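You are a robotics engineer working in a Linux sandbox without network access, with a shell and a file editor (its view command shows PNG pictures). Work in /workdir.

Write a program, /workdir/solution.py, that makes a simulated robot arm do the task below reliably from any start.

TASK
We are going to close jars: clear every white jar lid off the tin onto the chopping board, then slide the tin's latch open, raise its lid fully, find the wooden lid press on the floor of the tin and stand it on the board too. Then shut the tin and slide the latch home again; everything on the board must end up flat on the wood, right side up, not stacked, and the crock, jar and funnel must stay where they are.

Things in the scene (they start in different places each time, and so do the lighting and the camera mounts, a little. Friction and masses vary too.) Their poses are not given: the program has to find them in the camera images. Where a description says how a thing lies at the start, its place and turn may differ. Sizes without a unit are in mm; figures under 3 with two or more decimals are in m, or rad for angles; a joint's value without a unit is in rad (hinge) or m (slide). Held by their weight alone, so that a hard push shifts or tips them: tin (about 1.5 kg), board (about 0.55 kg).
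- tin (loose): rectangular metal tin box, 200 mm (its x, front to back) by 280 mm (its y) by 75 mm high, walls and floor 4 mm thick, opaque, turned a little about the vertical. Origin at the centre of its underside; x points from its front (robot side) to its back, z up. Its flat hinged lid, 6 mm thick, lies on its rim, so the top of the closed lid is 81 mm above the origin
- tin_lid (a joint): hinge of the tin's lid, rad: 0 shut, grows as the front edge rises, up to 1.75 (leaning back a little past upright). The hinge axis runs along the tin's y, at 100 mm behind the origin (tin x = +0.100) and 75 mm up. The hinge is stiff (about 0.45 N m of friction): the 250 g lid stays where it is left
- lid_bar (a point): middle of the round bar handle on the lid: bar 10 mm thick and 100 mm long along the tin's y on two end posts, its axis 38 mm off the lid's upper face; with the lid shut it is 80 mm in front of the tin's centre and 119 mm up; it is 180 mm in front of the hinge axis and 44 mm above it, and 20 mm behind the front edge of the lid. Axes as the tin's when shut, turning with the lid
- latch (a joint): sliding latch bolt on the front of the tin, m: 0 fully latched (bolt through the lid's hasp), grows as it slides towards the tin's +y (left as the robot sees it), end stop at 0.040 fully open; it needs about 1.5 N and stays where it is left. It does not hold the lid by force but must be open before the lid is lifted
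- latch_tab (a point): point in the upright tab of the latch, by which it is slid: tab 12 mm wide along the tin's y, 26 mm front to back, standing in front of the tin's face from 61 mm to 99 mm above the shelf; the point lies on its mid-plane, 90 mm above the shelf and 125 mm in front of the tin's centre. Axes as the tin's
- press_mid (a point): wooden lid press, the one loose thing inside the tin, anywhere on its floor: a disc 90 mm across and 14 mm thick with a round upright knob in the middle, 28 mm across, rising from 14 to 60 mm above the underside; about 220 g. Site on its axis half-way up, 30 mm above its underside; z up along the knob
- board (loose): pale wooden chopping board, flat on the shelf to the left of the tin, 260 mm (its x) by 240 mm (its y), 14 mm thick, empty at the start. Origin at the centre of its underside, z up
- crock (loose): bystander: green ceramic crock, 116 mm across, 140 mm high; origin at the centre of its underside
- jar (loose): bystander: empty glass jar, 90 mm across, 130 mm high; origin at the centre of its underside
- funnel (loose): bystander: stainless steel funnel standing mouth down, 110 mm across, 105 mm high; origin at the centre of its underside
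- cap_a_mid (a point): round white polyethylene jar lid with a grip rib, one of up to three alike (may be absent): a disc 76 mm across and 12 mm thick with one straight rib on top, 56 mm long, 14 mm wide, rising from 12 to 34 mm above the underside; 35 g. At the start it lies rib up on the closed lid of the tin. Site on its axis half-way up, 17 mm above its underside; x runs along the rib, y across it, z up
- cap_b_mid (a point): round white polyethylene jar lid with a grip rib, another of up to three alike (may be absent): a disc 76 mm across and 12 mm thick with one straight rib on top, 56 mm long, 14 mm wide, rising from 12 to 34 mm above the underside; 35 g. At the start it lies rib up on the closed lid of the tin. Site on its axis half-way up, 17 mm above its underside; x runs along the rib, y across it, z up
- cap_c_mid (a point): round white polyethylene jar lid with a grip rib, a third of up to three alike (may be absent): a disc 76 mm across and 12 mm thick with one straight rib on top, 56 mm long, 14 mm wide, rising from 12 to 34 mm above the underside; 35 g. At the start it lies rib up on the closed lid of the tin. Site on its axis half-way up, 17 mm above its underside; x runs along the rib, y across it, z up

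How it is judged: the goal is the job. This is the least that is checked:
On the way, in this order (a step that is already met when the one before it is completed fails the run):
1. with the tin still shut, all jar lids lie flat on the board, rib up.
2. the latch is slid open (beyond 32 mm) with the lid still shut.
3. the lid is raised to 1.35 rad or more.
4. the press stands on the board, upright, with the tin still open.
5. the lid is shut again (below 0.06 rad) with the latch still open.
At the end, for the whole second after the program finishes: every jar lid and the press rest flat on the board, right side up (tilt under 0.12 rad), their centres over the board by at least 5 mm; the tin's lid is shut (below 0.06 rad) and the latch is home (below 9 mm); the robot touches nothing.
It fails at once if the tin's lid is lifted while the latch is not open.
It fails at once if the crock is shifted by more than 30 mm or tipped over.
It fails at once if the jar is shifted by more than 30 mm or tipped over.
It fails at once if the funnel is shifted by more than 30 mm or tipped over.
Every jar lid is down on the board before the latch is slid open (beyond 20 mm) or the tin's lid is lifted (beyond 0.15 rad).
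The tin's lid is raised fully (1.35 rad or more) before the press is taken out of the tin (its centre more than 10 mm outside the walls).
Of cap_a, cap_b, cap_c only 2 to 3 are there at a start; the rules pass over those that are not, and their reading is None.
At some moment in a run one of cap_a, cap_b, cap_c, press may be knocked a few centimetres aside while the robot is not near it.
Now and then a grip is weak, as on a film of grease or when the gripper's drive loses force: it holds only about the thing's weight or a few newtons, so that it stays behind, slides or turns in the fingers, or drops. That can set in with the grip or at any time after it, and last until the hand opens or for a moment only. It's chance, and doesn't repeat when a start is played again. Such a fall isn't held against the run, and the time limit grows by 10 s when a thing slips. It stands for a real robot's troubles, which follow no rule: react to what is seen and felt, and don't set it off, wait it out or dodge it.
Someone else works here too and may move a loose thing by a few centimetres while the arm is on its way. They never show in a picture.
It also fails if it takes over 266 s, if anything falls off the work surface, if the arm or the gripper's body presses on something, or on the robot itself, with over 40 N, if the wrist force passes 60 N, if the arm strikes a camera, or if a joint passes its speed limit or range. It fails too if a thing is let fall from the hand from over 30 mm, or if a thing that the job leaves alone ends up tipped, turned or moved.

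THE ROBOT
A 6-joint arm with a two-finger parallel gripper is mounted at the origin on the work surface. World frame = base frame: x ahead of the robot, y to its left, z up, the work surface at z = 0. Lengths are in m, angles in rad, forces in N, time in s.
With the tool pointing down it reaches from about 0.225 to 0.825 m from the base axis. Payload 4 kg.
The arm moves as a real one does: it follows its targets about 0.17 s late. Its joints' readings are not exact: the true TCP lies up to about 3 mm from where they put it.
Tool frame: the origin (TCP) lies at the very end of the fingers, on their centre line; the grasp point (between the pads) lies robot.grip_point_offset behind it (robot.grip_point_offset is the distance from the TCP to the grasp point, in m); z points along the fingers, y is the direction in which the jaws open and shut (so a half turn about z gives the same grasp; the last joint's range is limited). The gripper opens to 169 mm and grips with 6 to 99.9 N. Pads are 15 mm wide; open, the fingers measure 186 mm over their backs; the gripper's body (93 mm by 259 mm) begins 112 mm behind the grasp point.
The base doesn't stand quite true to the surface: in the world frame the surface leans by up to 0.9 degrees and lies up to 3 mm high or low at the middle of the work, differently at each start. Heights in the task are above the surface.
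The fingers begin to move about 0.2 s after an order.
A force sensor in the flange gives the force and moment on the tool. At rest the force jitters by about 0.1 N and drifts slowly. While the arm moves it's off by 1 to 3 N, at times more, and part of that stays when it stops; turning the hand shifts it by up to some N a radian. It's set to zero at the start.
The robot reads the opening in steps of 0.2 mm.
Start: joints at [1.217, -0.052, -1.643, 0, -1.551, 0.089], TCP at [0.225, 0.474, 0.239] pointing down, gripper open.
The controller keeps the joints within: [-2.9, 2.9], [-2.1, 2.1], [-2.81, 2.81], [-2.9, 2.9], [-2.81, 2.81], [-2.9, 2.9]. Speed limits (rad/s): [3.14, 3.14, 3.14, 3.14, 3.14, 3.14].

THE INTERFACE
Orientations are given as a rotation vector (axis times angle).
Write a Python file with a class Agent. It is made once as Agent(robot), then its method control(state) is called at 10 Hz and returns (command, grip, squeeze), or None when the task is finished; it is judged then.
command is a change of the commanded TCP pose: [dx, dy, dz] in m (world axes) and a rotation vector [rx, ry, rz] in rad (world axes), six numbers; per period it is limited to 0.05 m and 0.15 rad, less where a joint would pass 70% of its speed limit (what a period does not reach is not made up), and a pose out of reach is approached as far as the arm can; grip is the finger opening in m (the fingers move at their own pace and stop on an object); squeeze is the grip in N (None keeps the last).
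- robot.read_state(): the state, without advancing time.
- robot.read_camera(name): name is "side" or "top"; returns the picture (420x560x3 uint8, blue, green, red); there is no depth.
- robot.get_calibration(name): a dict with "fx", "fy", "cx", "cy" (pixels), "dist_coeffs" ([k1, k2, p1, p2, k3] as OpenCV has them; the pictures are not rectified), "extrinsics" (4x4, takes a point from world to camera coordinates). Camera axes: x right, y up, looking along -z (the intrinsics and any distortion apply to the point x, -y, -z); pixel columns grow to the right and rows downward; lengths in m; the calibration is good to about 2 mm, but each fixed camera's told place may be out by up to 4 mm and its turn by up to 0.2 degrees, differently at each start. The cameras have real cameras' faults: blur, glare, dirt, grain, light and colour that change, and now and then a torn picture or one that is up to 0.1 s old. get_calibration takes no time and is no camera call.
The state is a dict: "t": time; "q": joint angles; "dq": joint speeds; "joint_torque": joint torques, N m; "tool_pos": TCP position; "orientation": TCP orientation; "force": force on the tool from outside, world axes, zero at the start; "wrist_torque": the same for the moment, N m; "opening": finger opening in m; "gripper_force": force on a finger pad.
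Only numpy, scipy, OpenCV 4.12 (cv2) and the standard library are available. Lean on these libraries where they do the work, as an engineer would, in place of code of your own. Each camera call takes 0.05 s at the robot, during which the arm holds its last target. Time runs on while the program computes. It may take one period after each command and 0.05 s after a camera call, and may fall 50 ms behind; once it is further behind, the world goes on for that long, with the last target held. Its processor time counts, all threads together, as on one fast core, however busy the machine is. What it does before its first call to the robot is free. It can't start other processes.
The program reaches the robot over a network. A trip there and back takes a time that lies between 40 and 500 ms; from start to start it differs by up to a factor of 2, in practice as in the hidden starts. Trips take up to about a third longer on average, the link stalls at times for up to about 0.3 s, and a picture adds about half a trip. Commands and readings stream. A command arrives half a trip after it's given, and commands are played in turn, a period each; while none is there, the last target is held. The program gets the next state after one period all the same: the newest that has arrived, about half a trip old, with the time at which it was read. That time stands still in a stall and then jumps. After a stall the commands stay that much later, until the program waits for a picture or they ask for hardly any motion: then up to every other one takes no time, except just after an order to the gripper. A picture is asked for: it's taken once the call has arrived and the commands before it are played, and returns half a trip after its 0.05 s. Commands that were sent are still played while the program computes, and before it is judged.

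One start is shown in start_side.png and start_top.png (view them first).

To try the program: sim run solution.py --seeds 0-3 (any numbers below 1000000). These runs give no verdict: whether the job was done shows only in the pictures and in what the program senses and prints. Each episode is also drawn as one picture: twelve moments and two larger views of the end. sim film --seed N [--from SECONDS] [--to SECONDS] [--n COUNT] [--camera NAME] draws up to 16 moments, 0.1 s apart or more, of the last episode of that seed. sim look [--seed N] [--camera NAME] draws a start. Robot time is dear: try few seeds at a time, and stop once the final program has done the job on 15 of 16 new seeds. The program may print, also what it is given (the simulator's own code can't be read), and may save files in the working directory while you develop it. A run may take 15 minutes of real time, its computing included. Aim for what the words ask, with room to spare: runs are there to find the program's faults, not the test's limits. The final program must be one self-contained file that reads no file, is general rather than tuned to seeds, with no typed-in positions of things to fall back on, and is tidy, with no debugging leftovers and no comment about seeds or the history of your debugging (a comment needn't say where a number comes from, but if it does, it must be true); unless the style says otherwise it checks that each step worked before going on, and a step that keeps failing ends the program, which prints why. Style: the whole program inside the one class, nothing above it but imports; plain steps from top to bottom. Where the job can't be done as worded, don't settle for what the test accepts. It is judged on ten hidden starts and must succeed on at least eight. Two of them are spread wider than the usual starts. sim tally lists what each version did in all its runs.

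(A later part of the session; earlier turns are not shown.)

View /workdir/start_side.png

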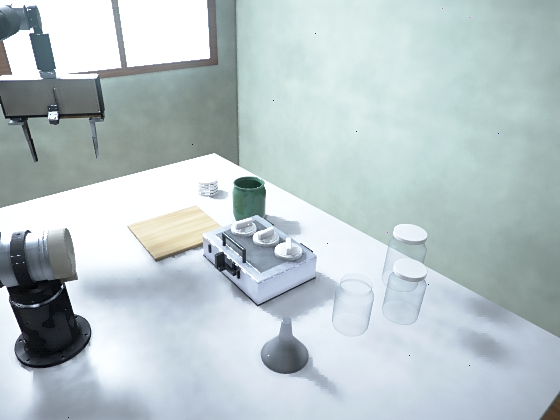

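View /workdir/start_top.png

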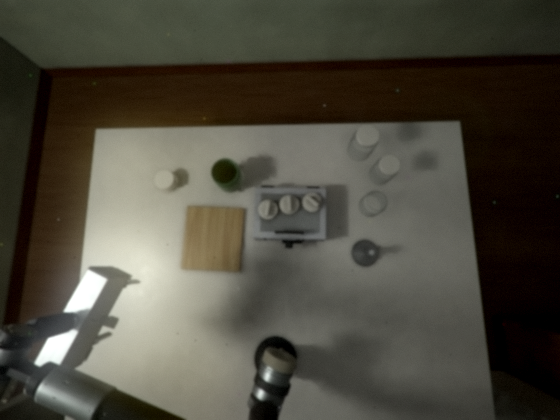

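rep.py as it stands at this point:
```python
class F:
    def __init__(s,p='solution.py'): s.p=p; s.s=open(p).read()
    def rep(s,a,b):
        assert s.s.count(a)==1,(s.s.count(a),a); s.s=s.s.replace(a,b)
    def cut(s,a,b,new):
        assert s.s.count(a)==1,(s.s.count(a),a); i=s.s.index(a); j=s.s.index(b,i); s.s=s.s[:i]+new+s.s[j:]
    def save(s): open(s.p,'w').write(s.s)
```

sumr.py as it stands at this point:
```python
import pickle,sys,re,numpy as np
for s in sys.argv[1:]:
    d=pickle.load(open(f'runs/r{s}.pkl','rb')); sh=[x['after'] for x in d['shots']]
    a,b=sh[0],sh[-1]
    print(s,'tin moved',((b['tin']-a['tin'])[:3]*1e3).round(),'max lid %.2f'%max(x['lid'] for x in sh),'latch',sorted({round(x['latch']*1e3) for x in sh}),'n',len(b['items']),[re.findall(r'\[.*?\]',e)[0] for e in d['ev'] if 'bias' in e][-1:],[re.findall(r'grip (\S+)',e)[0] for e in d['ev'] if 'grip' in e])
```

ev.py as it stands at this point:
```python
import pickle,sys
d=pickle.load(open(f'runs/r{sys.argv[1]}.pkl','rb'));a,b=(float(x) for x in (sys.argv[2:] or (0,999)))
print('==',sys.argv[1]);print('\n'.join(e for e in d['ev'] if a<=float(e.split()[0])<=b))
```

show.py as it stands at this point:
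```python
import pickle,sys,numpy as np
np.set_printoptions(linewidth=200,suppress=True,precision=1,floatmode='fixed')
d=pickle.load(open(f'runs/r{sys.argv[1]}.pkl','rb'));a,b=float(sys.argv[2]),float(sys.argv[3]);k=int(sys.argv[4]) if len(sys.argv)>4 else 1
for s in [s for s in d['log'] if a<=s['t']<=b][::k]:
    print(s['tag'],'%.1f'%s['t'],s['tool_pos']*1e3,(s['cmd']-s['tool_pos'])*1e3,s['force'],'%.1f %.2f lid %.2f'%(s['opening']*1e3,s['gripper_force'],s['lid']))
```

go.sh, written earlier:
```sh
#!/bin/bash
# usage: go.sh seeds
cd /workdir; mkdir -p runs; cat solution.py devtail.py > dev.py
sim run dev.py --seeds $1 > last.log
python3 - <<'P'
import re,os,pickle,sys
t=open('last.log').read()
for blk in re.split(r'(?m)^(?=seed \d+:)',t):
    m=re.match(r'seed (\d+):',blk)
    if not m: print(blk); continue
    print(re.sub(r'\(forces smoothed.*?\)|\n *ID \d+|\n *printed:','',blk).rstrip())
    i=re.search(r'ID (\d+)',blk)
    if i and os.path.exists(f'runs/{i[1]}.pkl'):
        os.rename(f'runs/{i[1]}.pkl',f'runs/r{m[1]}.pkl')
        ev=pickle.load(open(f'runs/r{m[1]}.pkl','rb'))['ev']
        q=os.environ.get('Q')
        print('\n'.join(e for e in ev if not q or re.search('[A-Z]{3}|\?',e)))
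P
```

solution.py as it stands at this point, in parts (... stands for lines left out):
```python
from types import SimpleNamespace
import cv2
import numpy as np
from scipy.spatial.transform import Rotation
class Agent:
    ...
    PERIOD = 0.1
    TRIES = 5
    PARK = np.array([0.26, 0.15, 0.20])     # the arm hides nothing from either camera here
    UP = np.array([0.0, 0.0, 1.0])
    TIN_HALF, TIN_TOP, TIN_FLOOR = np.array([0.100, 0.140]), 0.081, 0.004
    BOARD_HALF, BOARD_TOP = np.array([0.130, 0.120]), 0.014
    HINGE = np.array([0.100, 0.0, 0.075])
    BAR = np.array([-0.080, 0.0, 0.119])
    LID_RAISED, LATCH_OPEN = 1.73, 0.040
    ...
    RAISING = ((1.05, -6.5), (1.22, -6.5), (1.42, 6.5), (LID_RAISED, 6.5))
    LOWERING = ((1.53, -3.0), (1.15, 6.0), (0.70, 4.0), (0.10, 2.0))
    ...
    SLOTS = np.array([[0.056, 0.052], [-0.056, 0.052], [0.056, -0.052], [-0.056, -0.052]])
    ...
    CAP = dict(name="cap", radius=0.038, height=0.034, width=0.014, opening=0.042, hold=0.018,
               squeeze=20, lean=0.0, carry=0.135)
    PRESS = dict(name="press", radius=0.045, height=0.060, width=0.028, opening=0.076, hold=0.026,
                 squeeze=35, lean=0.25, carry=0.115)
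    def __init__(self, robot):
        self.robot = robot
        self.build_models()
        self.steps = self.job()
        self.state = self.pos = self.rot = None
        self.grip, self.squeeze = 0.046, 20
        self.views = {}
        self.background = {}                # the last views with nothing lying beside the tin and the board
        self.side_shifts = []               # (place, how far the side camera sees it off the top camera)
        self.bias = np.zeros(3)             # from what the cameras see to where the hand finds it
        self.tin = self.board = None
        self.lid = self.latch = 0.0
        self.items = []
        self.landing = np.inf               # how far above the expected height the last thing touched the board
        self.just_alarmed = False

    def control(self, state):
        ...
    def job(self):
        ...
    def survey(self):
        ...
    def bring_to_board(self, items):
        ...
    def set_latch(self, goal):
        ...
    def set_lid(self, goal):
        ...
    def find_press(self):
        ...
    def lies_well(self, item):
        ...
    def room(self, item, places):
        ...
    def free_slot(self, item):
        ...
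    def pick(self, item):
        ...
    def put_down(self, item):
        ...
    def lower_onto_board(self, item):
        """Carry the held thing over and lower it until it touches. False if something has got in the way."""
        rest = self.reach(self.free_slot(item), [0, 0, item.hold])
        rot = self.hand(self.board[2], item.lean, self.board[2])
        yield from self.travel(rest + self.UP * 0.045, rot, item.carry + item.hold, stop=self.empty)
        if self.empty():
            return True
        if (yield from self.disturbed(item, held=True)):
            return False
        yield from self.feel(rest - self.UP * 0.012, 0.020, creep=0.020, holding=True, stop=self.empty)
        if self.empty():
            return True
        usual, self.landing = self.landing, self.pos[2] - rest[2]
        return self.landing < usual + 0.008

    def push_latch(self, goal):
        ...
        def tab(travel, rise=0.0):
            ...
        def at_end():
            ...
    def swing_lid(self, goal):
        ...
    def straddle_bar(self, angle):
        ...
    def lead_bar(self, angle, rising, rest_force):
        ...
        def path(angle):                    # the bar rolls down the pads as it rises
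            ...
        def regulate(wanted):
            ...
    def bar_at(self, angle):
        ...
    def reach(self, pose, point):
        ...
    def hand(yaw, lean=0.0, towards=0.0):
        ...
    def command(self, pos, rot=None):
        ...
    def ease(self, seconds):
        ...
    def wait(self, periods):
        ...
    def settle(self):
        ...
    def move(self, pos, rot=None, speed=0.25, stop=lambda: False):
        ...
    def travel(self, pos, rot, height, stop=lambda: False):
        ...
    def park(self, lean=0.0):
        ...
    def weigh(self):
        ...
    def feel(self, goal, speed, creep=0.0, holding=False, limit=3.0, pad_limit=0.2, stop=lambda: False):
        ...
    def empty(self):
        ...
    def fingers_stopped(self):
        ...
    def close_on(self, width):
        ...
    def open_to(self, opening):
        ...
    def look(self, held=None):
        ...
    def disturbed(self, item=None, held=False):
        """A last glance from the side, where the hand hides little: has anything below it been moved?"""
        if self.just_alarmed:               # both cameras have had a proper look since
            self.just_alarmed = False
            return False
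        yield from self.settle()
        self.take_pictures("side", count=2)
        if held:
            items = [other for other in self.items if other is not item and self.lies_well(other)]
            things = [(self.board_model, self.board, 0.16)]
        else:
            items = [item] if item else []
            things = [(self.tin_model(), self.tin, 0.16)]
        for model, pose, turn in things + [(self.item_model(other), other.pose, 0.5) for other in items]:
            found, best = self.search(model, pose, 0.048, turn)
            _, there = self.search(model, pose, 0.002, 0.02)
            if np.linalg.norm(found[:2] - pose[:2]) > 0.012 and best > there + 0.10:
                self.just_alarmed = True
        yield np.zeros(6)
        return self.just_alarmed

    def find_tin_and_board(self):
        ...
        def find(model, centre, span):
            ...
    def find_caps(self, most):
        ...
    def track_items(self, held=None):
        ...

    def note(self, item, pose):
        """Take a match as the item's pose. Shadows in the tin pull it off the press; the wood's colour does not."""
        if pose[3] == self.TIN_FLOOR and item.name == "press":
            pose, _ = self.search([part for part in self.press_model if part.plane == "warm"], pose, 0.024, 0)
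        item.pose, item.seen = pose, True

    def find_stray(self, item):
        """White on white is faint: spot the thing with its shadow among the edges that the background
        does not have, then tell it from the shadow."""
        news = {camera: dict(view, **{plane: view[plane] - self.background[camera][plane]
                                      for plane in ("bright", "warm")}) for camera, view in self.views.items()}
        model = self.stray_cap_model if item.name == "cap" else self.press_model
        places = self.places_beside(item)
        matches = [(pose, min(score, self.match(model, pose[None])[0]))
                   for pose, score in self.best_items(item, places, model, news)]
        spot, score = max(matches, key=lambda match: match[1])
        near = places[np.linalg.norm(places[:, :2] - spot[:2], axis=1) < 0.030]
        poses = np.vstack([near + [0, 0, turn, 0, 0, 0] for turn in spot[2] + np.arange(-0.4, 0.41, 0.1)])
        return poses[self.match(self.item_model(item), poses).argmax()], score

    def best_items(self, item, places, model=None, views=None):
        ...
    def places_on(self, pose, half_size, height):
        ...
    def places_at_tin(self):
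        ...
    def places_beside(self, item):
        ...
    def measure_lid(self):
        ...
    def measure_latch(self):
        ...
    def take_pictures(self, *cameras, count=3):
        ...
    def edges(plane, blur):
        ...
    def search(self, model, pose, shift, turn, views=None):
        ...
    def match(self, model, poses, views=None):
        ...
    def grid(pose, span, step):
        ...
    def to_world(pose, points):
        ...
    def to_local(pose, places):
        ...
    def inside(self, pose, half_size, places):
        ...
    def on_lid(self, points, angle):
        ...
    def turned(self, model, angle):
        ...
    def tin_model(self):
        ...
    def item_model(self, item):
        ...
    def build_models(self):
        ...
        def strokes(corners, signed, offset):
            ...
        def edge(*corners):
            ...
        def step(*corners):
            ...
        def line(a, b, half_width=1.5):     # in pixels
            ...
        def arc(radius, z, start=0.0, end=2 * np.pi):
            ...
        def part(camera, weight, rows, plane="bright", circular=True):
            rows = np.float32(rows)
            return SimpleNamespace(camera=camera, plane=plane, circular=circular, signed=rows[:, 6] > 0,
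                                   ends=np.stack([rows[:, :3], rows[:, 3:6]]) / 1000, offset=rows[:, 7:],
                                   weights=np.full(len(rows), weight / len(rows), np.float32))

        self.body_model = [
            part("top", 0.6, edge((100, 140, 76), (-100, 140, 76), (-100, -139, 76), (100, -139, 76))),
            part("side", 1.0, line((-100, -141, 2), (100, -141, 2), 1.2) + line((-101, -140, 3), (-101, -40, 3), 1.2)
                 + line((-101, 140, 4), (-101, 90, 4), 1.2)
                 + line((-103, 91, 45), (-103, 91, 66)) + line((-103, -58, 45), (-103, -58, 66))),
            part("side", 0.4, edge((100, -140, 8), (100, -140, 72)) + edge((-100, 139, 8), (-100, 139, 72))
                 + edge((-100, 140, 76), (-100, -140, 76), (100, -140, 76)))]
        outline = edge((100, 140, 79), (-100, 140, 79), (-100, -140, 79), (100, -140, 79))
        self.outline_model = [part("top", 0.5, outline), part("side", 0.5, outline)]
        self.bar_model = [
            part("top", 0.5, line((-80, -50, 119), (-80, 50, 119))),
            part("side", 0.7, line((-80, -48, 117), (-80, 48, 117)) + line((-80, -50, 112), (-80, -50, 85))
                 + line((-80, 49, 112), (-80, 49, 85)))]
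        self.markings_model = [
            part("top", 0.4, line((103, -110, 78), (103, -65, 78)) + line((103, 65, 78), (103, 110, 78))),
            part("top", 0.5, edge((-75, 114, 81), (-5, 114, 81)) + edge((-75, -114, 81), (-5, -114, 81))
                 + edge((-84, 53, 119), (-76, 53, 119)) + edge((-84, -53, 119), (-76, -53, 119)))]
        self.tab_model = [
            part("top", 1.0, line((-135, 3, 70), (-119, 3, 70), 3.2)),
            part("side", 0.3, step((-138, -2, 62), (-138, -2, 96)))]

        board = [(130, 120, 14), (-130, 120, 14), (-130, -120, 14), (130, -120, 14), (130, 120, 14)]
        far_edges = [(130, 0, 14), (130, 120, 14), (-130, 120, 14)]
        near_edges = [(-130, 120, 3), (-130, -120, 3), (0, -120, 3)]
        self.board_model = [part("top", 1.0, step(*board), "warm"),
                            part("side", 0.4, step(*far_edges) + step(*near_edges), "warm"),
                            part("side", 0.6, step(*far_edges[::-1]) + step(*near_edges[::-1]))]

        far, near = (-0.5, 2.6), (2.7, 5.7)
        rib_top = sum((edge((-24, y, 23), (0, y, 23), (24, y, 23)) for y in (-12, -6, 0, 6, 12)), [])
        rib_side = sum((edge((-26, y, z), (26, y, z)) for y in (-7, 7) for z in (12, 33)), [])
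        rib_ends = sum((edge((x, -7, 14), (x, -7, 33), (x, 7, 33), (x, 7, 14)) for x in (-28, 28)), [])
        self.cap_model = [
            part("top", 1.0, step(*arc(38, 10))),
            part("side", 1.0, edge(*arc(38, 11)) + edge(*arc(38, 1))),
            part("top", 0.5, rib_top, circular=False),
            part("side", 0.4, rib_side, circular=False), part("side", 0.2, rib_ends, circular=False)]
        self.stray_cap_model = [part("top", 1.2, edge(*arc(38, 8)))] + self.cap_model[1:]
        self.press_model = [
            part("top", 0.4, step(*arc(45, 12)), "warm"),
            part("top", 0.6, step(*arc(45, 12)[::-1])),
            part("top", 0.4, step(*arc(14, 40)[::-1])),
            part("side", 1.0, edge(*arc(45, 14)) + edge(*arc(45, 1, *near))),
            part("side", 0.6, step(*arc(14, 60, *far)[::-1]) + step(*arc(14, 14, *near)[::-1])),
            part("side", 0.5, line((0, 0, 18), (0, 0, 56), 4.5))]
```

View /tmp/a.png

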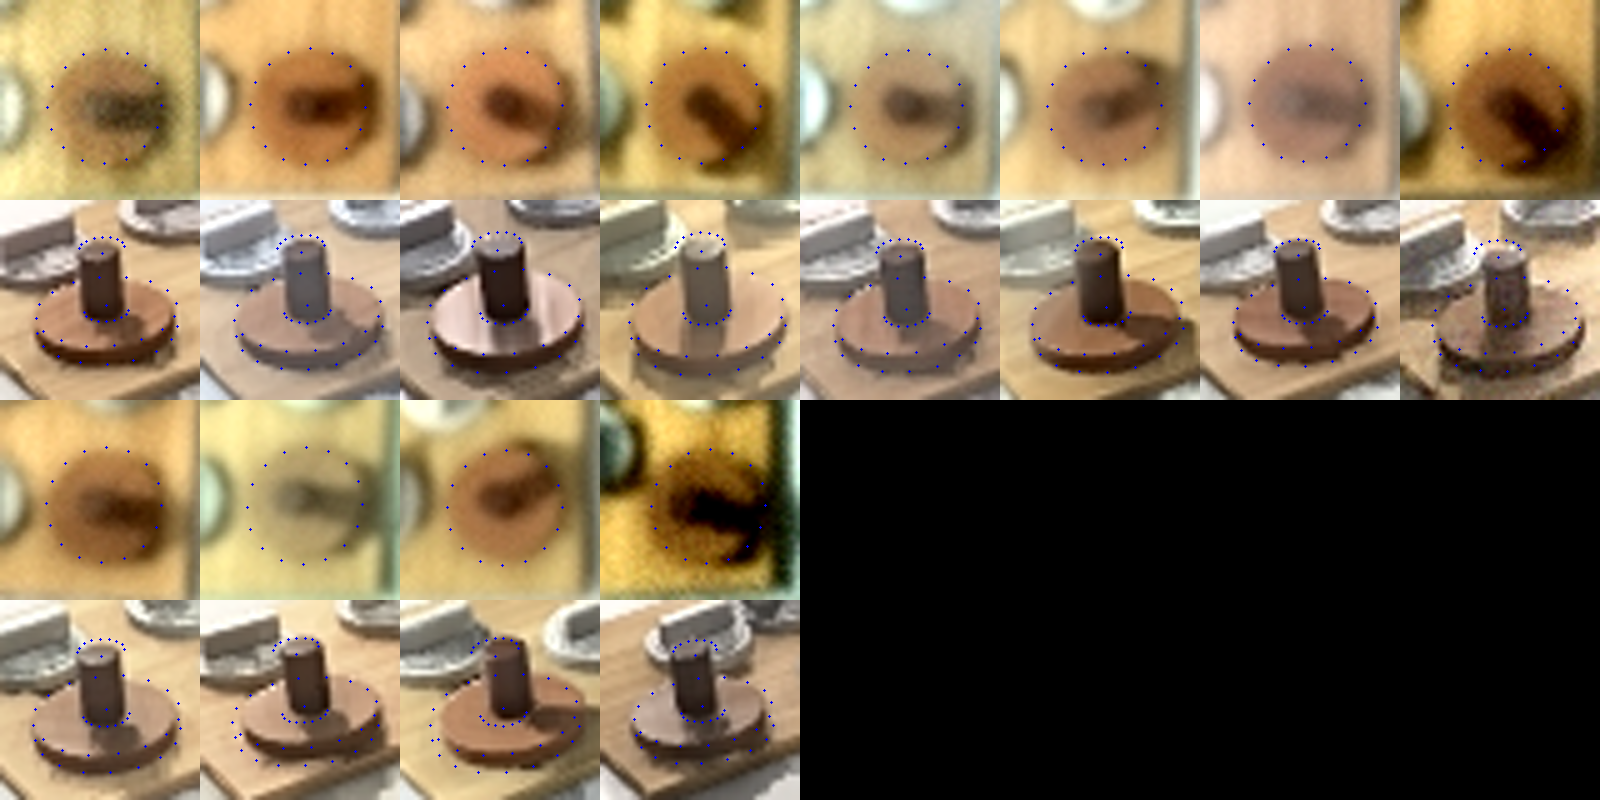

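```bash
cd /workdir && cat > /tmp/e2.py <<'EOF'
import sys; sys.path.insert(0,'/workdir')
from rep import F
f=F()
f.cut('''        """Take a match as the item's pose.''','''    def find_stray''','''        """Take a match as the item's pose. Shadows pull a match off the dark press, so go by the cue that
        they spoil least: its colour in the tin, its disc seen from the side on the board."""
        if item.name == "press":
            pose, _ = self.search(self.press_colour if pose[3] == self.TIN_FLOOR else self.press_disc, pose, 0.016, 0)
        item.pose, item.seen = pose, True

''')
f.cut('''        self.press_model = [''','''            part("side", 0.6, step(*arc(14, 60''','''        self.press_colour = [part("top", 0.4, step(*arc(45, 12)), "warm")]
        self.press_disc = [part("side", 1.0, edge(*arc(45, 14)) + edge(*arc(45, 1, *near)))]
        self.press_model = self.press_colour + self.press_disc + [
            part("top", 0.6, step(*arc(45, 12)[::-1])),
            part("top", 0.4, step(*arc(14, 40)[::-1])),
''')
f.rep('''        self.landing = np.inf               # how far above the expected height the last thing touched the board
''','''        self.landings = []                  # how far above the expected height things have touched the board
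''')
f.rep('''        usual, self.landing = self.landing, self.pos[2] - rest[2]
        return self.landing < usual + 0.008
''','''        self.landings.append(self.pos[2] - rest[2])
        return self.landings[-1] < max(self.landings[:-1], default=np.inf) + 0.008
''')
f.rep('''            items = [other for other in self.items if other is not item and self.lies_well(other)]
''','''            items = [other for other in self.items if other is not item and self.lies_well(other)
                     and item.name == "cap"]                        # the press would hide them
''')
f.save()
EOF
python3 /tmp/e2.py && python3 -c "import solution" && awk 'length>120' solution.py; Q=1 ./go.sh 47-52; python3 sumr.py 47 48 49 50 51 52
```

```text

seed 47: ran (216.72 s, 7.42 s of it while the program computed)
  peaks : {'wrist_N': 13.18, 'joint_speed': 0.44}; upsets: ['cap_a knocked at 44.7 s']
    Done.
55.9 DISTURBED 8
seed 48: ran (215.61 s, 6.28 s of it while the program computed)
  peaks : {'wrist_N': 12.38, 'joint_speed': 0.54}; upsets: ['board was moved 16 mm at 12.4 s']
    Done.

seed 49: ran (190.77 s, 5.95 s of it while the program computed)
  peaks : {'wrist_N': 12.39, 'joint_speed': 0.5}; upsets: ['board was moved 26 mm at 13.0 s']
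    Done.
15.9 DISTURBED 2
seed 50: ran (161.43 s, 4.9 s of it while the program computed)
  peaks : {'wrist_N': 13.95, 'joint_speed': 0.48}
    Done.

seed 51: ran (204.1 s, 6.43 s of it while the program computed)
  peaks : {'wrist_N': 13.59, 'joint_speed': 0.52}; upsets: ['cap_b knocked at 44.8 s']
    Done.
60.8 DISTURBED 7
seed 52: ran (183.27 s, 6.01 s of it while the program computed)
  peaks : {'wrist_N': 16.98, 'joint_speed': 0.46}; upsets: ['cap_a knocked at 16.7 s']
    Done.
seed 47 drawn, picture: /workdir/pics/film_74_47.png
seed 48 drawn, picture: /workdir/pics/film_74_48.png
seed 49 drawn, picture: /workdir/pics/film_74_49.png
seed 50 drawn, picture: /workdir/pics/film_74_50.png
seed 51 drawn, picture: /workdir/pics/film_74_51.png
seed 52 drawn, picture: /workdir/pics/film_74_52.png
6 run
55.5 DISTURBED 8
47 tin moved [ 3.  2. -5.] max lid 1.71 latch [-4, -1, 0, 34, 35, 36] n 4 ['[-8.   0.7  0. ]'] ['14.4', '14.0', '13.8', '13.8', '9.8', '27.3', '9.8']
48 tin moved [-55.  -2.  15.] max lid 1.72 latch [2, 4, 40, 42] n 4 ['[-5.4 -0.3  0. ]'] ['14.0', '13.8', '14.0', '9.8', '27.3', '9.8', '9.8']
49 tin moved [2. 0. 5.] max lid 1.72 latch [-6, -3, -2, 36, 37, 38] n 4 ['[-3.5 -0.1  0. ]'] ['13.8', '14.0', '14.0', '9.5', '27.3', '9.8']
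50 tin moved [-8.  0. -0.] max lid 1.71 latch [-2, -1, 0, 37, 38] n 3 ['[1.5 0.2 0. ]'] ['13.8', '13.8', '9.8', '27.3', '9.8']
51 tin moved [-4.  1. 15.] max lid 1.74 latch [0, 2, 39, 40, 41] n 3 ['[-0.6  0.   0. ]'] ['13.8', '14.0', '14.0', '9.8', '27.3', '9.8']
52 tin moved [ 4. -3.  0.] max lid 1.73 latch [-1, 0, 38, 39] n 4 ['[-3.8  0.5  0. ]'] ['13.8', '13.8', '13.8', '9.8', '27.3', '9.8']
```

```bash
cd /workdir && python3 ev.py 48 100 220; python3 ev.py 47; python3 ev.py 51
```

```text
== 48
100.5   grip 9.8 6.0N 
105.0   leg tin [ 3. -1. -5.] F [-2.2  0.8 -3.8]
108.3   leg tin [6. 1. 5.] F [-2.2  1.8 -5.9]
110.6   leg tin [0. 0. 5.] F [-2.1  1.5  4.7]
116.3   bias [-5.4 -0.3  0. ] shift [-4.  10.5]
121.6 look 13 tin (593 -140 3 0) board (534 225 1 0) lid 1.72 latch 40 c(475 274 1 14) c(576 264 -4 14) c(589 151 -1 14)
130.2   grip 27.3 35.0N 
138.8   touch put from goal [0.2 0.1 9.4] op 27.3
145.0 look 16 tin (593 -140 3 0) board (534 226 1 0) lid 1.72 latch 40 c(475 274 -1 14) c(575 264 -7 14) c(589 151 1 14) p(479 165 0 14)
154.3   grip 9.8 6.0N 
156.0   leg tin [-2.  0.  0.] F [ 1.9  1.6 -5.1]
159.2   leg tin [-66.  -2.  -5.] F [3.6 1.2 9.8]
162.5   bias [-5.4 -0.3  0. ] shift [-4.  10.5]
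167.7 look 18 tin (523 -142 3 0) board (534 225 1 0) lid 1.53 latch 42 c(475 274 -4 14) c(575 264 -7 14) c(589 152 -1 14) p(479 165 0 14)
176.2   grip 9.8 6.0N 
177.3   leg tin [0. 1. 5.] F [-0.2  0.5 -7. ]
180.7   leg tin [  4.  -1. -10.] F [1.3 1.3 5. ]
183.6   leg tin [1. 0. 5.] F [1.1 3.7 2.5]
191.2   touch lid from goal [ 5.   0.1 22.5] op 8.9
193.1   bias [-5.4 -0.3  0. ] shift [-4.  10.5]
198.5 look 20 tin (528 -142 3 0) board (534 225 1 0) lid 0.00 latch 40 c(475 274 -4 14) c(575 264 -7 14) c(589 152 -1 14) p(479 165 0 14)
208.3   touch latch from goal [-1.5 16.9 -1.4] op 44.0
214.2 look 22 tin (528 -143 3 0) board (534 225 1 0) lid 0.00 latch 2 c(476 274 -4 14) c(575 264 -7 14) c(589 152 -1 14) p(479 165 0 14)
== 47
2.1 survey 0 tin (544 64 -5 0) board (483 383 4 0) lid 0.00 latch -1 c(568 -22 -57 81) c(547 60 5 81) c(596 147 -87 81)
10.6   grip 14.4 18.3N 
19.0   touch put from goal [ 1.9  1.  12.1] op 14.7
25.1 look 3 tin (545 64 -5 0) board (484 382 3 0) lid 0.00 latch -1 c(568 -22 -58 81) c(548 60 6 81) c(551 443 -4 14)
31.6   grip 14.0 19.6N 
39.8   touch put from goal [-0.3 -0.1 10.3] op 14.0
45.8 look 6 tin (544 64 -5 0) board (483 382 3 0) lid 0.00 latch -1 c(568 -22 -59 81) c(424 438 13 14) c(552 442 -1 14)
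52.1   grip 13.8 20.0N 
55.9 DISTURBED 8
61.0 look 9 tin (544 64 -5 0) board (484 385 3 0) lid 0.00 latch -1 c(568 -22 -59 81) c(424 436 -11 14) c(624 446 -4 10)
67.6   touch look from goal [-0.8 -0.9 10.1] op 13.8
73.6 look 11 tin (544 64 -5 0) board (483 384 3 0) lid 0.00 latch -1 c(482 364 1 14) c(424 436 -8 14) c(624 446 -4 10)
83.8   grip 13.8 19.9N 
89.6   touch put from goal [-0.6 -0.7 21.5] op 13.8
94.7 look 13 tin (544 64 -5 0) board (484 383 3 0) lid 0.00 latch -1 c(482 364 1 14) c(424 436 -9 14) c(624 446 -4 10)
100.6   touch look from goal [-0.6 -0.1 20.8] op 13.8
106.3 look 15 tin (544 64 -5 0) board (483 384 3 0) lid 0.00 latch -0 c(482 364 1 14) c(422 439 5 14) c(567 325 4 14)
115.8   touch latch from goal [ -2.  -14.8  -0.9] op 44.0
120.5 look 17 tin (544 64 -5 0) board (484 384 3 0) lid 0.00 latch 36 c(482 364 1 14) c(424 440 10 14) c(567 326 4 14)
128.8   touch lid from goal [-19.8   1.3  -3.1] op 40.0
130.5   grip 9.8 6.0N 
135.0   leg tin [  3.   0. -20.] F [-1.   1.6 -4.8]
136.5   leg tin [ 1. -2. -5.] F [-0.5  1.  -6.8]
138.6   leg tin [0. 1. 0.] F [-1.7  1.   3.8]
143.2   bias [-8.   0.7  0. ] shift [-11.   -5.5]
147.7 look 19 tin (549 63 -7 0) board (484 384 4 0) lid 1.71 latch 34 c(482 364 1 14) c(424 436 -11 14) c(566 325 6 14)
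155.4   grip 27.3 35.0N 
163.2   touch put from goal [-0.1 -0.2 11.2] op 27.3
168.7 look 22 tin (549 62 -7 0) board (484 384 3 0) lid 1.71 latch 35 c(482 364 -1 14) c(424 438 11 14) c(566 325 1 14) p(399 312 0 14)
177.5   grip 9.8 6.0N 
179.1   leg tin [-1.  1. -5.] F [ 3.  -0.5 -5.2]
181.9   leg tin [0. 1. 0.] F [ 2.3 -1.6  7. ]
186.1   leg tin [-1.  1.  5.] F [-0.6 -2.4  5.3]
193.6   touch lid from goal [ 3.5 -1.1 18.9] op 9.8
195.5   bias [-8.   0.7  0. ] shift [-11.   -5.5]
200.2 look 24 tin (547 66 -6 0) board (484 384 3 0) lid 0.00 latch 36 c(482 364 0 14) c(424 438 11 14) c(567 322 11 14) p(399 312 0 14)
210.6   touch latch from goal [ 0.1  5.4 -1. ] op 44.0
215.3 look 26 tin (547 66 -6 0) board (483 384 3 0) lid 0.00 latch -4 c(481 364 -3 14) c(424 437 15 14) c(568 324 8 14) p(399 312 0 14)
== 51
2.1 survey 0 tin (568 -104 -4 0) board (488 230 2 0) lid 0.00 latch -0 c(593 -39 -35 81) c(556 -134 24 81)
11.0   grip 13.8 20.0N 
19.2   touch put from goal [ 1.5  1.4 10.3] op 13.8
25.3 look 3 tin (563 -105 -3 0) board (488 230 3 0) lid 0.04 latch 2 c(546 292 1 14) c(556 -134 19 81)
32.0   grip 14.0 19.7N 
40.9   touch put from goal [-0.1 -0.4  7.3] op 14.0
46.9 look 6 tin (563 -105 -3 0) board (488 231 3 0) lid 0.04 latch 2 c(622 264 21 12) c(429 284 3 14)
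56.9   grip 14.0 19.6N 
60.8 DISTURBED 7
65.2 look 8 tin (563 -105 -3 0) board (488 230 2 0) lid 0.04 latch 2 c(622 264 21 12) c(429 285 4 14)
69.8   touch look from goal [-1.4 -1.1 20.8] op 13.8
74.5 look 10 tin (563 -105 -3 0) board (488 230 2 0) lid 0.04 latch 2 c(622 264 21 12) c(429 284 3 14)
79.9   touch look from goal [-0.7 -0.5 19.4] op 13.8
85.7 look 12 tin (563 -105 -3 0) board (488 230 2 0) lid 0.04 latch 2 c(454 199 -1 14) c(429 284 4 14)
96.3   touch latch from goal [ -0.9 -11.9  -0.3] op 44.0
101.8 look 14 tin (563 -104 -3 0) board (488 230 2 0) lid 0.04 latch 40 c(453 199 0 14) c(430 284 4 14)
111.6   touch lid from goal [-12.4   1.2  -2. ] op 40.0
113.4   grip 9.8 6.0N 
117.9   leg tin [  1.  -1. -15.] F [-2.7 -0.3 -4.2]
119.5   leg tin [0. 1. 5.] F [-3.2  0.1 -3. ]
121.7   leg tin [0. 0. 0.] F [-3.5  1.7  5.7]
125.8   bias [-0.6  0.   0. ] shift [-2.  -0.5]
130.8 look 16 tin (564 -104 -4 0) board (488 230 2 0) lid 1.74 latch 39 c(454 199 0 14) c(430 284 4 14)
139.1   grip 27.3 35.0N 
147.0   touch put from goal [0.1 0.1 9.9] op 27.3
153.1 look 19 tin (564 -104 -3 0) board (488 232 3 0) lid 1.74 latch 40 c(454 198 1 14) c(430 284 5 14) p(550 166 0 14)
162.4   grip 9.8 6.0N 
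164.3   leg tin [0. 1. 0.] F [ 1.5 -0.2 -5.1]
167.5   leg tin [ -0.  -1. -10.] F [1.5 2.7 5.2]
172.1   leg tin [ 0. -1.  0.] F [1.1 1.2 1.1]
178.8   touch lid from goal [ 4.1 -0.6 20.9] op 8.9
180.7   bias [-0.6  0.   0. ] shift [-2.  -0.5]
185.9 look 21 tin (563 -103 -3 0) board (488 232 3 0) lid 0.04 latch 41 c(454 198 1 14) c(430 284 5 14) p(548 163 0 14)
197.0   touch latch from goal [ 0.   8.  -0.9] op 44.0
202.7 look 23 tin (563 -104 -3 0) board (488 231 3 0) lid 0.04 latch 2 c(454 198 1 14) c(429 284 4 14) p(549 162 0 14)
```

```bash
cd /workdir && python3 show.py 48 153.4 160 1; echo;  python3 show.py 48 175.6 181 2
```

```text
lid 153.4 [ 758.6 -131.5  226.3] [0.9 0.3 0.3] [ 0.3  0.9 -0.3] 27.1 0.00 lid 1.72
lid 153.5 [ 758.6 -131.5  226.3] [0.9 0.3 0.3] [ 0.4  1.2 -0.2] 27.1 0.00 lid 1.72
lid 153.6 [ 758.6 -131.5  226.3] [0.9 0.3 0.3] [ 0.3  1.4 -0.2] 27.1 0.00 lid 1.72
lid 153.7 [ 758.6 -131.5  226.3] [0.9 0.3 0.3] [0.7 1.0 0.2] 27.1 0.00 lid 1.72
lid 153.8 [ 758.6 -131.5  226.3] [1.0 0.3 0.3] [ 0.4  1.0 -0.3] 27.1 0.00 lid 1.72
lid 153.9 [ 758.6 -131.5  226.3] [1.0 0.4 0.3] [ 0.3  0.9 -0.3] 27.1 0.00 lid 1.72
lid 154.0 [ 758.6 -131.5  226.3] [1.0 0.3 0.3] [ 0.5  1.0 -0.1] 20.0 0.00 lid 1.72
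lid 154.1 [ 759.7 -131.6  226.5] [-0.2  0.5  0.1] [1.4 1.5 0.2] 9.8 6.00 lid 1.72
lid 154.2 [ 759.7 -131.6  226.5] [-0.2  0.5  0.2] [1.6 1.0 0.9] 9.8 6.00 lid 1.72
lid 154.3 [ 759.7 -131.6  226.4] [-0.2  0.5  0.7] [1.3 0.8 1.1] 9.8 6.00 lid 1.72
lid 154.4 [ 759.7 -131.6  226.4] [-0.2  0.5  1.3] [1.4 0.7 0.9] 9.8 6.00 lid 1.72
lid 154.5 [ 759.7 -131.6  226.4] [-0.2  0.5  1.8] [1.2 0.9 1.1] 9.8 6.00 lid 1.72
lid 154.6 [ 759.7 -131.6  226.4] [-0.2  0.5  2.4] [1.2 1.1 1.1] 9.8 6.00 lid 1.72
lid 154.7 [ 759.7 -131.6  226.4] [-0.2  0.5  2.9] [1.1 1.0 0.9] 9.8 6.00 lid 1.72
lid 154.8 [ 759.7 -131.6  226.5] [-0.2  0.5  3.4] [1.2 0.9 0.9] 9.8 6.00 lid 1.72
lid 154.9 [ 759.3 -131.5  226.5] [0.3 0.4 3.5] [ 2.8  1.1 -1.1] 9.8 6.00 lid 1.72
lid 155.0 [ 758.3 -131.4  226.6] [0.4 0.3 3.8] [ 1.6  0.9 -3.0] 9.8 6.00 lid 1.72
lid 155.1 [ 757.5 -131.4  226.9] [-1.3  0.1  4.5] [ 2.0  0.5 -3.9] 9.8 6.00 lid 1.72
lid 155.2 [ 756.6 -131.3  227.3] [-4.1 -0.2  5.4] [ 1.3  0.5 -4.9] 9.8 6.00 lid 1.72
lid 155.3 [ 756.6 -131.3  227.3] [-8.7 -0.5  6.9] [ 1.2  0.7 -5.4] 9.8 6.00 lid 1.72
lid 155.4 [ 756.4 -131.2  227.6] [-13.4  -0.7   7.7] [-0.6  0.6 -6.9] 9.8 6.00 lid 1.72
lid 155.5 [ 754.7 -131.1  229.5] [-16.7  -1.2   7.1] [ 1.3  0.5 -5.5] 9.8 6.00 lid 1.72
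lid 155.6 [ 751.5 -131.2  232.1] [-18.1  -1.2   5.6] [ 1.3  0.8 -5.2] 9.8 6.00 lid 1.72
lid 155.7 [ 747.5 -131.5  233.8] [-17.9  -1.2   4.7] [ 1.1  1.3 -5.7] 9.8 6.00 lid 1.72
lid 155.8 [ 743.0 -131.7  235.1] [-16.1  -1.0   3.9] [ 1.5  1.5 -4.8] 9.8 6.00 lid 1.72
lid 155.9 [ 737.7 -132.2  236.6] [-11.8  -0.6   2.6] [ 1.6  1.0 -5.1] 9.8 6.00 lid 1.72
lid 156.0 [ 732.9 -132.8  237.7] [-6.9 -0.1  1.4] [ 1.9  1.6 -5.1] 9.8 6.00 lid 1.72
lid 156.6 [ 725.0 -133.6  238.7] [ 1.0  0.8 -0.4] [ 2.3  0.9 -5.6] 9.8 6.00 lid 1.72
lid 156.7 [ 725.0 -133.6  238.7] [ 1.0  0.8 -1.2] [ 2.0  1.0 -5.7] 9.8 6.00 lid 1.72
lid 156.8 [ 725.0 -133.6  238.7] [ 1.0  0.8 -2.0] [ 2.0  1.0 -5.4] 9.8 6.00 lid 1.72
lid 156.9 [ 725.0 -133.6  238.5] [ 1.0  0.8 -2.6] [ 1.9  0.8 -5.3] 9.8 6.00 lid 1.72
lid 157.0 [ 725.0 -133.6  237.9] [ 1.0  0.8 -2.8] [ 2.0  1.1 -3.5] 9.8 6.00 lid 1.72
lid 157.1 [ 725.0 -133.7  237.9] [ 0.9  0.8 -3.5] [ 1.0  1.8 -1.8] 9.8 6.00 lid 1.72
lid 157.2 [ 725.0 -133.7  237.8] [ 0.9  0.8 -4.2] [0.5 1.6 0.6] 9.8 6.00 lid 1.72
lid 157.3 [ 725.1 -133.7  237.7] [ 0.9  0.9 -4.2] [-0.5  2.1  3.9] 9.8 6.00 lid 1.72
lid 157.4 [ 725.5 -133.6  237.6] [-0.2  0.8 -3.9] [-0.3  2.0  6.6] 9.8 6.00 lid 1.72
lid 157.5 [ 725.9 -133.6  237.5] [-2.4  0.7 -3.3] [-0.3  1.7  7.9] 9.8 6.00 lid 1.72
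lid 157.6 [ 726.2 -133.6  237.4] [-5.5  0.5 -2.5] [-0.5  1.9  8.4] 9.8 6.00 lid 1.72
lid 157.7 [ 726.2 -133.6  237.4] [-9.2  0.4 -1.7] [0.6 1.6 7.6] 9.8 6.00 lid 1.72
lid 157.8 [ 726.2 -133.6  237.4] [-13.7   0.1  -1.1] [0.8 1.6 6.8] 9.8 6.00 lid 1.72
lid 157.9 [ 725.8 -133.6  237.6] [-18.3  -0.1  -0.6] [4.5 1.0 5.4] 9.8 6.00 lid 1.72
lid 158.0 [ 723.3 -133.7  238.1] [-21.4  -0.4  -0.6] [4.7 0.6 5.1] 9.8 6.00 lid 1.72
lid 158.1 [ 719.4 -133.5  238.5] [-23.3  -0.9  -0.6] [4.4 0.6 4.7] 9.8 6.00 lid 1.72
lid 158.2 [ 714.9 -133.1  238.7] [-24.9  -1.5  -0.7] [4.4 0.8 5.0] 9.8 6.00 lid 1.72
lid 158.3 [ 708.4 -132.5  238.7] [-24.3  -2.4  -0.7] [3.4 0.4 4.6] 9.8 6.00 lid 1.72
lid 158.4 [ 702.5 -132.2  238.7] [-24.3  -3.1  -0.9] [4.9 1.9 5.3] 9.8 6.00 lid 1.72
lid 158.5 [ 696.7 -132.9  238.8] [-24.1  -2.6  -1.3] [4.0 1.1 4.6] 9.8 6.00 lid 1.72
lid 158.6 [ 690.6 -133.6  238.7] [-23.0  -2.1  -1.8] [4.5 1.3 5.4] 9.8 6.00 lid 1.72
lid 158.7 [ 685.0 -134.2  238.8] [-21.9  -1.8  -2.3] [4.4 1.2 6.4] 9.8 6.00 lid 1.72
lid 158.8 [ 678.9 -134.6  238.7] [-19.5  -1.5  -2.8] [3.8 0.9 5.8] 9.8 6.00 lid 1.72
lid 158.9 [ 674.0 -134.9  238.7] [-17.5  -1.3  -3.3] [4.0 1.0 6.8] 9.8 6.00 lid 1.72
lid 159.0 [ 668.8 -135.3  238.7] [-14.1  -1.1  -3.4] [4.0 1.3 8.3] 9.8 6.00 lid 1.72
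lid 159.1 [ 664.3 -135.6  238.7] [-10.2  -0.8  -3.0] [4.5 0.3 9.5] 9.8 6.01 lid 1.72
lid 159.2 [ 661.0 -135.8  238.7] [-6.9 -0.6 -3.0] [3.6 1.2 9.8] 9.8 6.01 lid 1.72
lid 159.8 [ 655.6 -136.1  238.7] [-1.5 -0.3 -3.0] [ 5.2  1.3 10.3] 9.8 6.01 lid 1.72
lid 159.9 [ 655.6 -136.1  238.7] [-1.5 -0.3 -3.0] [ 5.0  1.2 10.4] 9.8 6.01 lid 1.72
lid 160.0 [ 655.6 -136.1  238.7] [-1.5 -0.3 -3.0] [ 4.8  1.2 10.1] 9.8 6.01 lid 1.72

lid 175.7 [ 656.2 -135.5  235.9] [ 0.3 -0.0  0.9] [0.1 0.7 0.2] 27.1 0.00 lid 1.53
lid 175.9 [ 656.2 -135.5  235.9] [ 0.3 -0.0  0.9] [0.2 0.8 0.6] 20.0 0.00 lid 1.53
lid 176.1 [ 656.1 -135.5  235.9] [ 0.4 -0.0  0.9] [-0.7  0.8  0.5] 9.8 6.00 lid 1.53
lid 176.3 [ 656.1 -135.5  235.9] [ 0.4 -0.0  1.7] [-0.4  0.9  0.6] 9.8 6.00 lid 1.53
lid 176.5 [ 656.1 -135.5  235.9] [ 0.4 -0.0  2.4] [-0.6  1.0  0.3] 9.8 6.00 lid 1.53
lid 176.7 [ 656.1 -135.5  235.9] [ 0.4 -0.0  3.2] [-0.7  1.1  0.7] 9.8 6.00 lid 1.53
lid 176.9 [ 656.1 -135.5  235.9] [ 0.4 -0.0  3.7] [ 2.0  0.7 -0.8] 9.8 6.00 lid 1.53
lid 177.1 [ 655.4 -135.4  236.1] [ 1.1 -0.1  3.4] [ 1.1  0.9 -4.9] 9.8 6.00 lid 1.53
lid 177.3 [ 654.9 -135.3  236.6] [ 1.6 -0.2  2.6] [-0.2  0.5 -7.0] 9.8 6.00 lid 1.53
lid 178.0 [ 655.9 -135.5  237.4] [ 0.6 -0.0  0.1] [-1.0  1.3 -7.8] 9.8 6.00 lid 1.53
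lid 178.2 [ 656.3 -135.6  237.5] [ 0.2  0.1 -1.6] [-1.0  1.1 -7.8] 9.8 6.00 lid 1.53
lid 178.4 [ 657.3 -135.8  237.7] [-0.8  0.2 -3.3] [-1.0  0.7 -8.5] 9.8 6.00 lid 1.53
lid 178.6 [ 658.3 -135.8  237.1] [-1.8  0.3 -4.4] [ 1.2  0.9 -5.4] 9.8 6.00 lid 1.53
lid 178.8 [ 658.1 -135.8  236.2] [-1.6  0.3 -5.0] [1.6 1.1 1.2] 9.8 6.00 lid 1.53
lid 179.0 [ 658.1 -135.8  236.1] [-4.0  0.2 -4.3] [0.8 1.2 8.2] 9.8 6.00 lid 1.53
lid 179.2 [ 658.1 -135.8  236.0] [-10.4  -0.1  -2.3] [0.4 1.2 9.9] 9.8 6.00 lid 1.53
lid 179.4 [ 657.5 -135.9  236.2] [-19.1  -0.6  -1.1] [4.3 0.4 7.1] 9.8 6.00 lid 1.53
lid 179.6 [ 651.7 -136.1  237.2] [-24.3  -0.9  -1.3] [ 2.7 -0.2  5.8] 9.8 6.00 lid 1.53
lid 179.8 [ 642.9 -136.4  238.0] [-27.1  -1.2  -2.0] [3.8 1.4 6.8] 9.8 5.99 lid 1.53
lid 180.0 [ 631.5 -136.8  238.5] [-26.8  -1.3  -3.1] [ 4.0 -0.0  5.4] 9.8 6.00 lid 1.53
lid 180.2 [ 618.1 -137.3  238.2] [-22.7  -1.3  -3.7] [2.6 1.0 5.7] 9.8 6.00 lid 1.53
lid 180.4 [ 606.6 -137.7  237.1] [-17.6  -1.1  -3.6] [2.7 1.5 5.3] 9.8 6.00 lid 1.53
lid 180.6 [ 596.9 -138.1  235.6] [-10.3  -0.9  -2.6] [1.4 1.3 5.5] 9.8 6.00 lid 1.53
```

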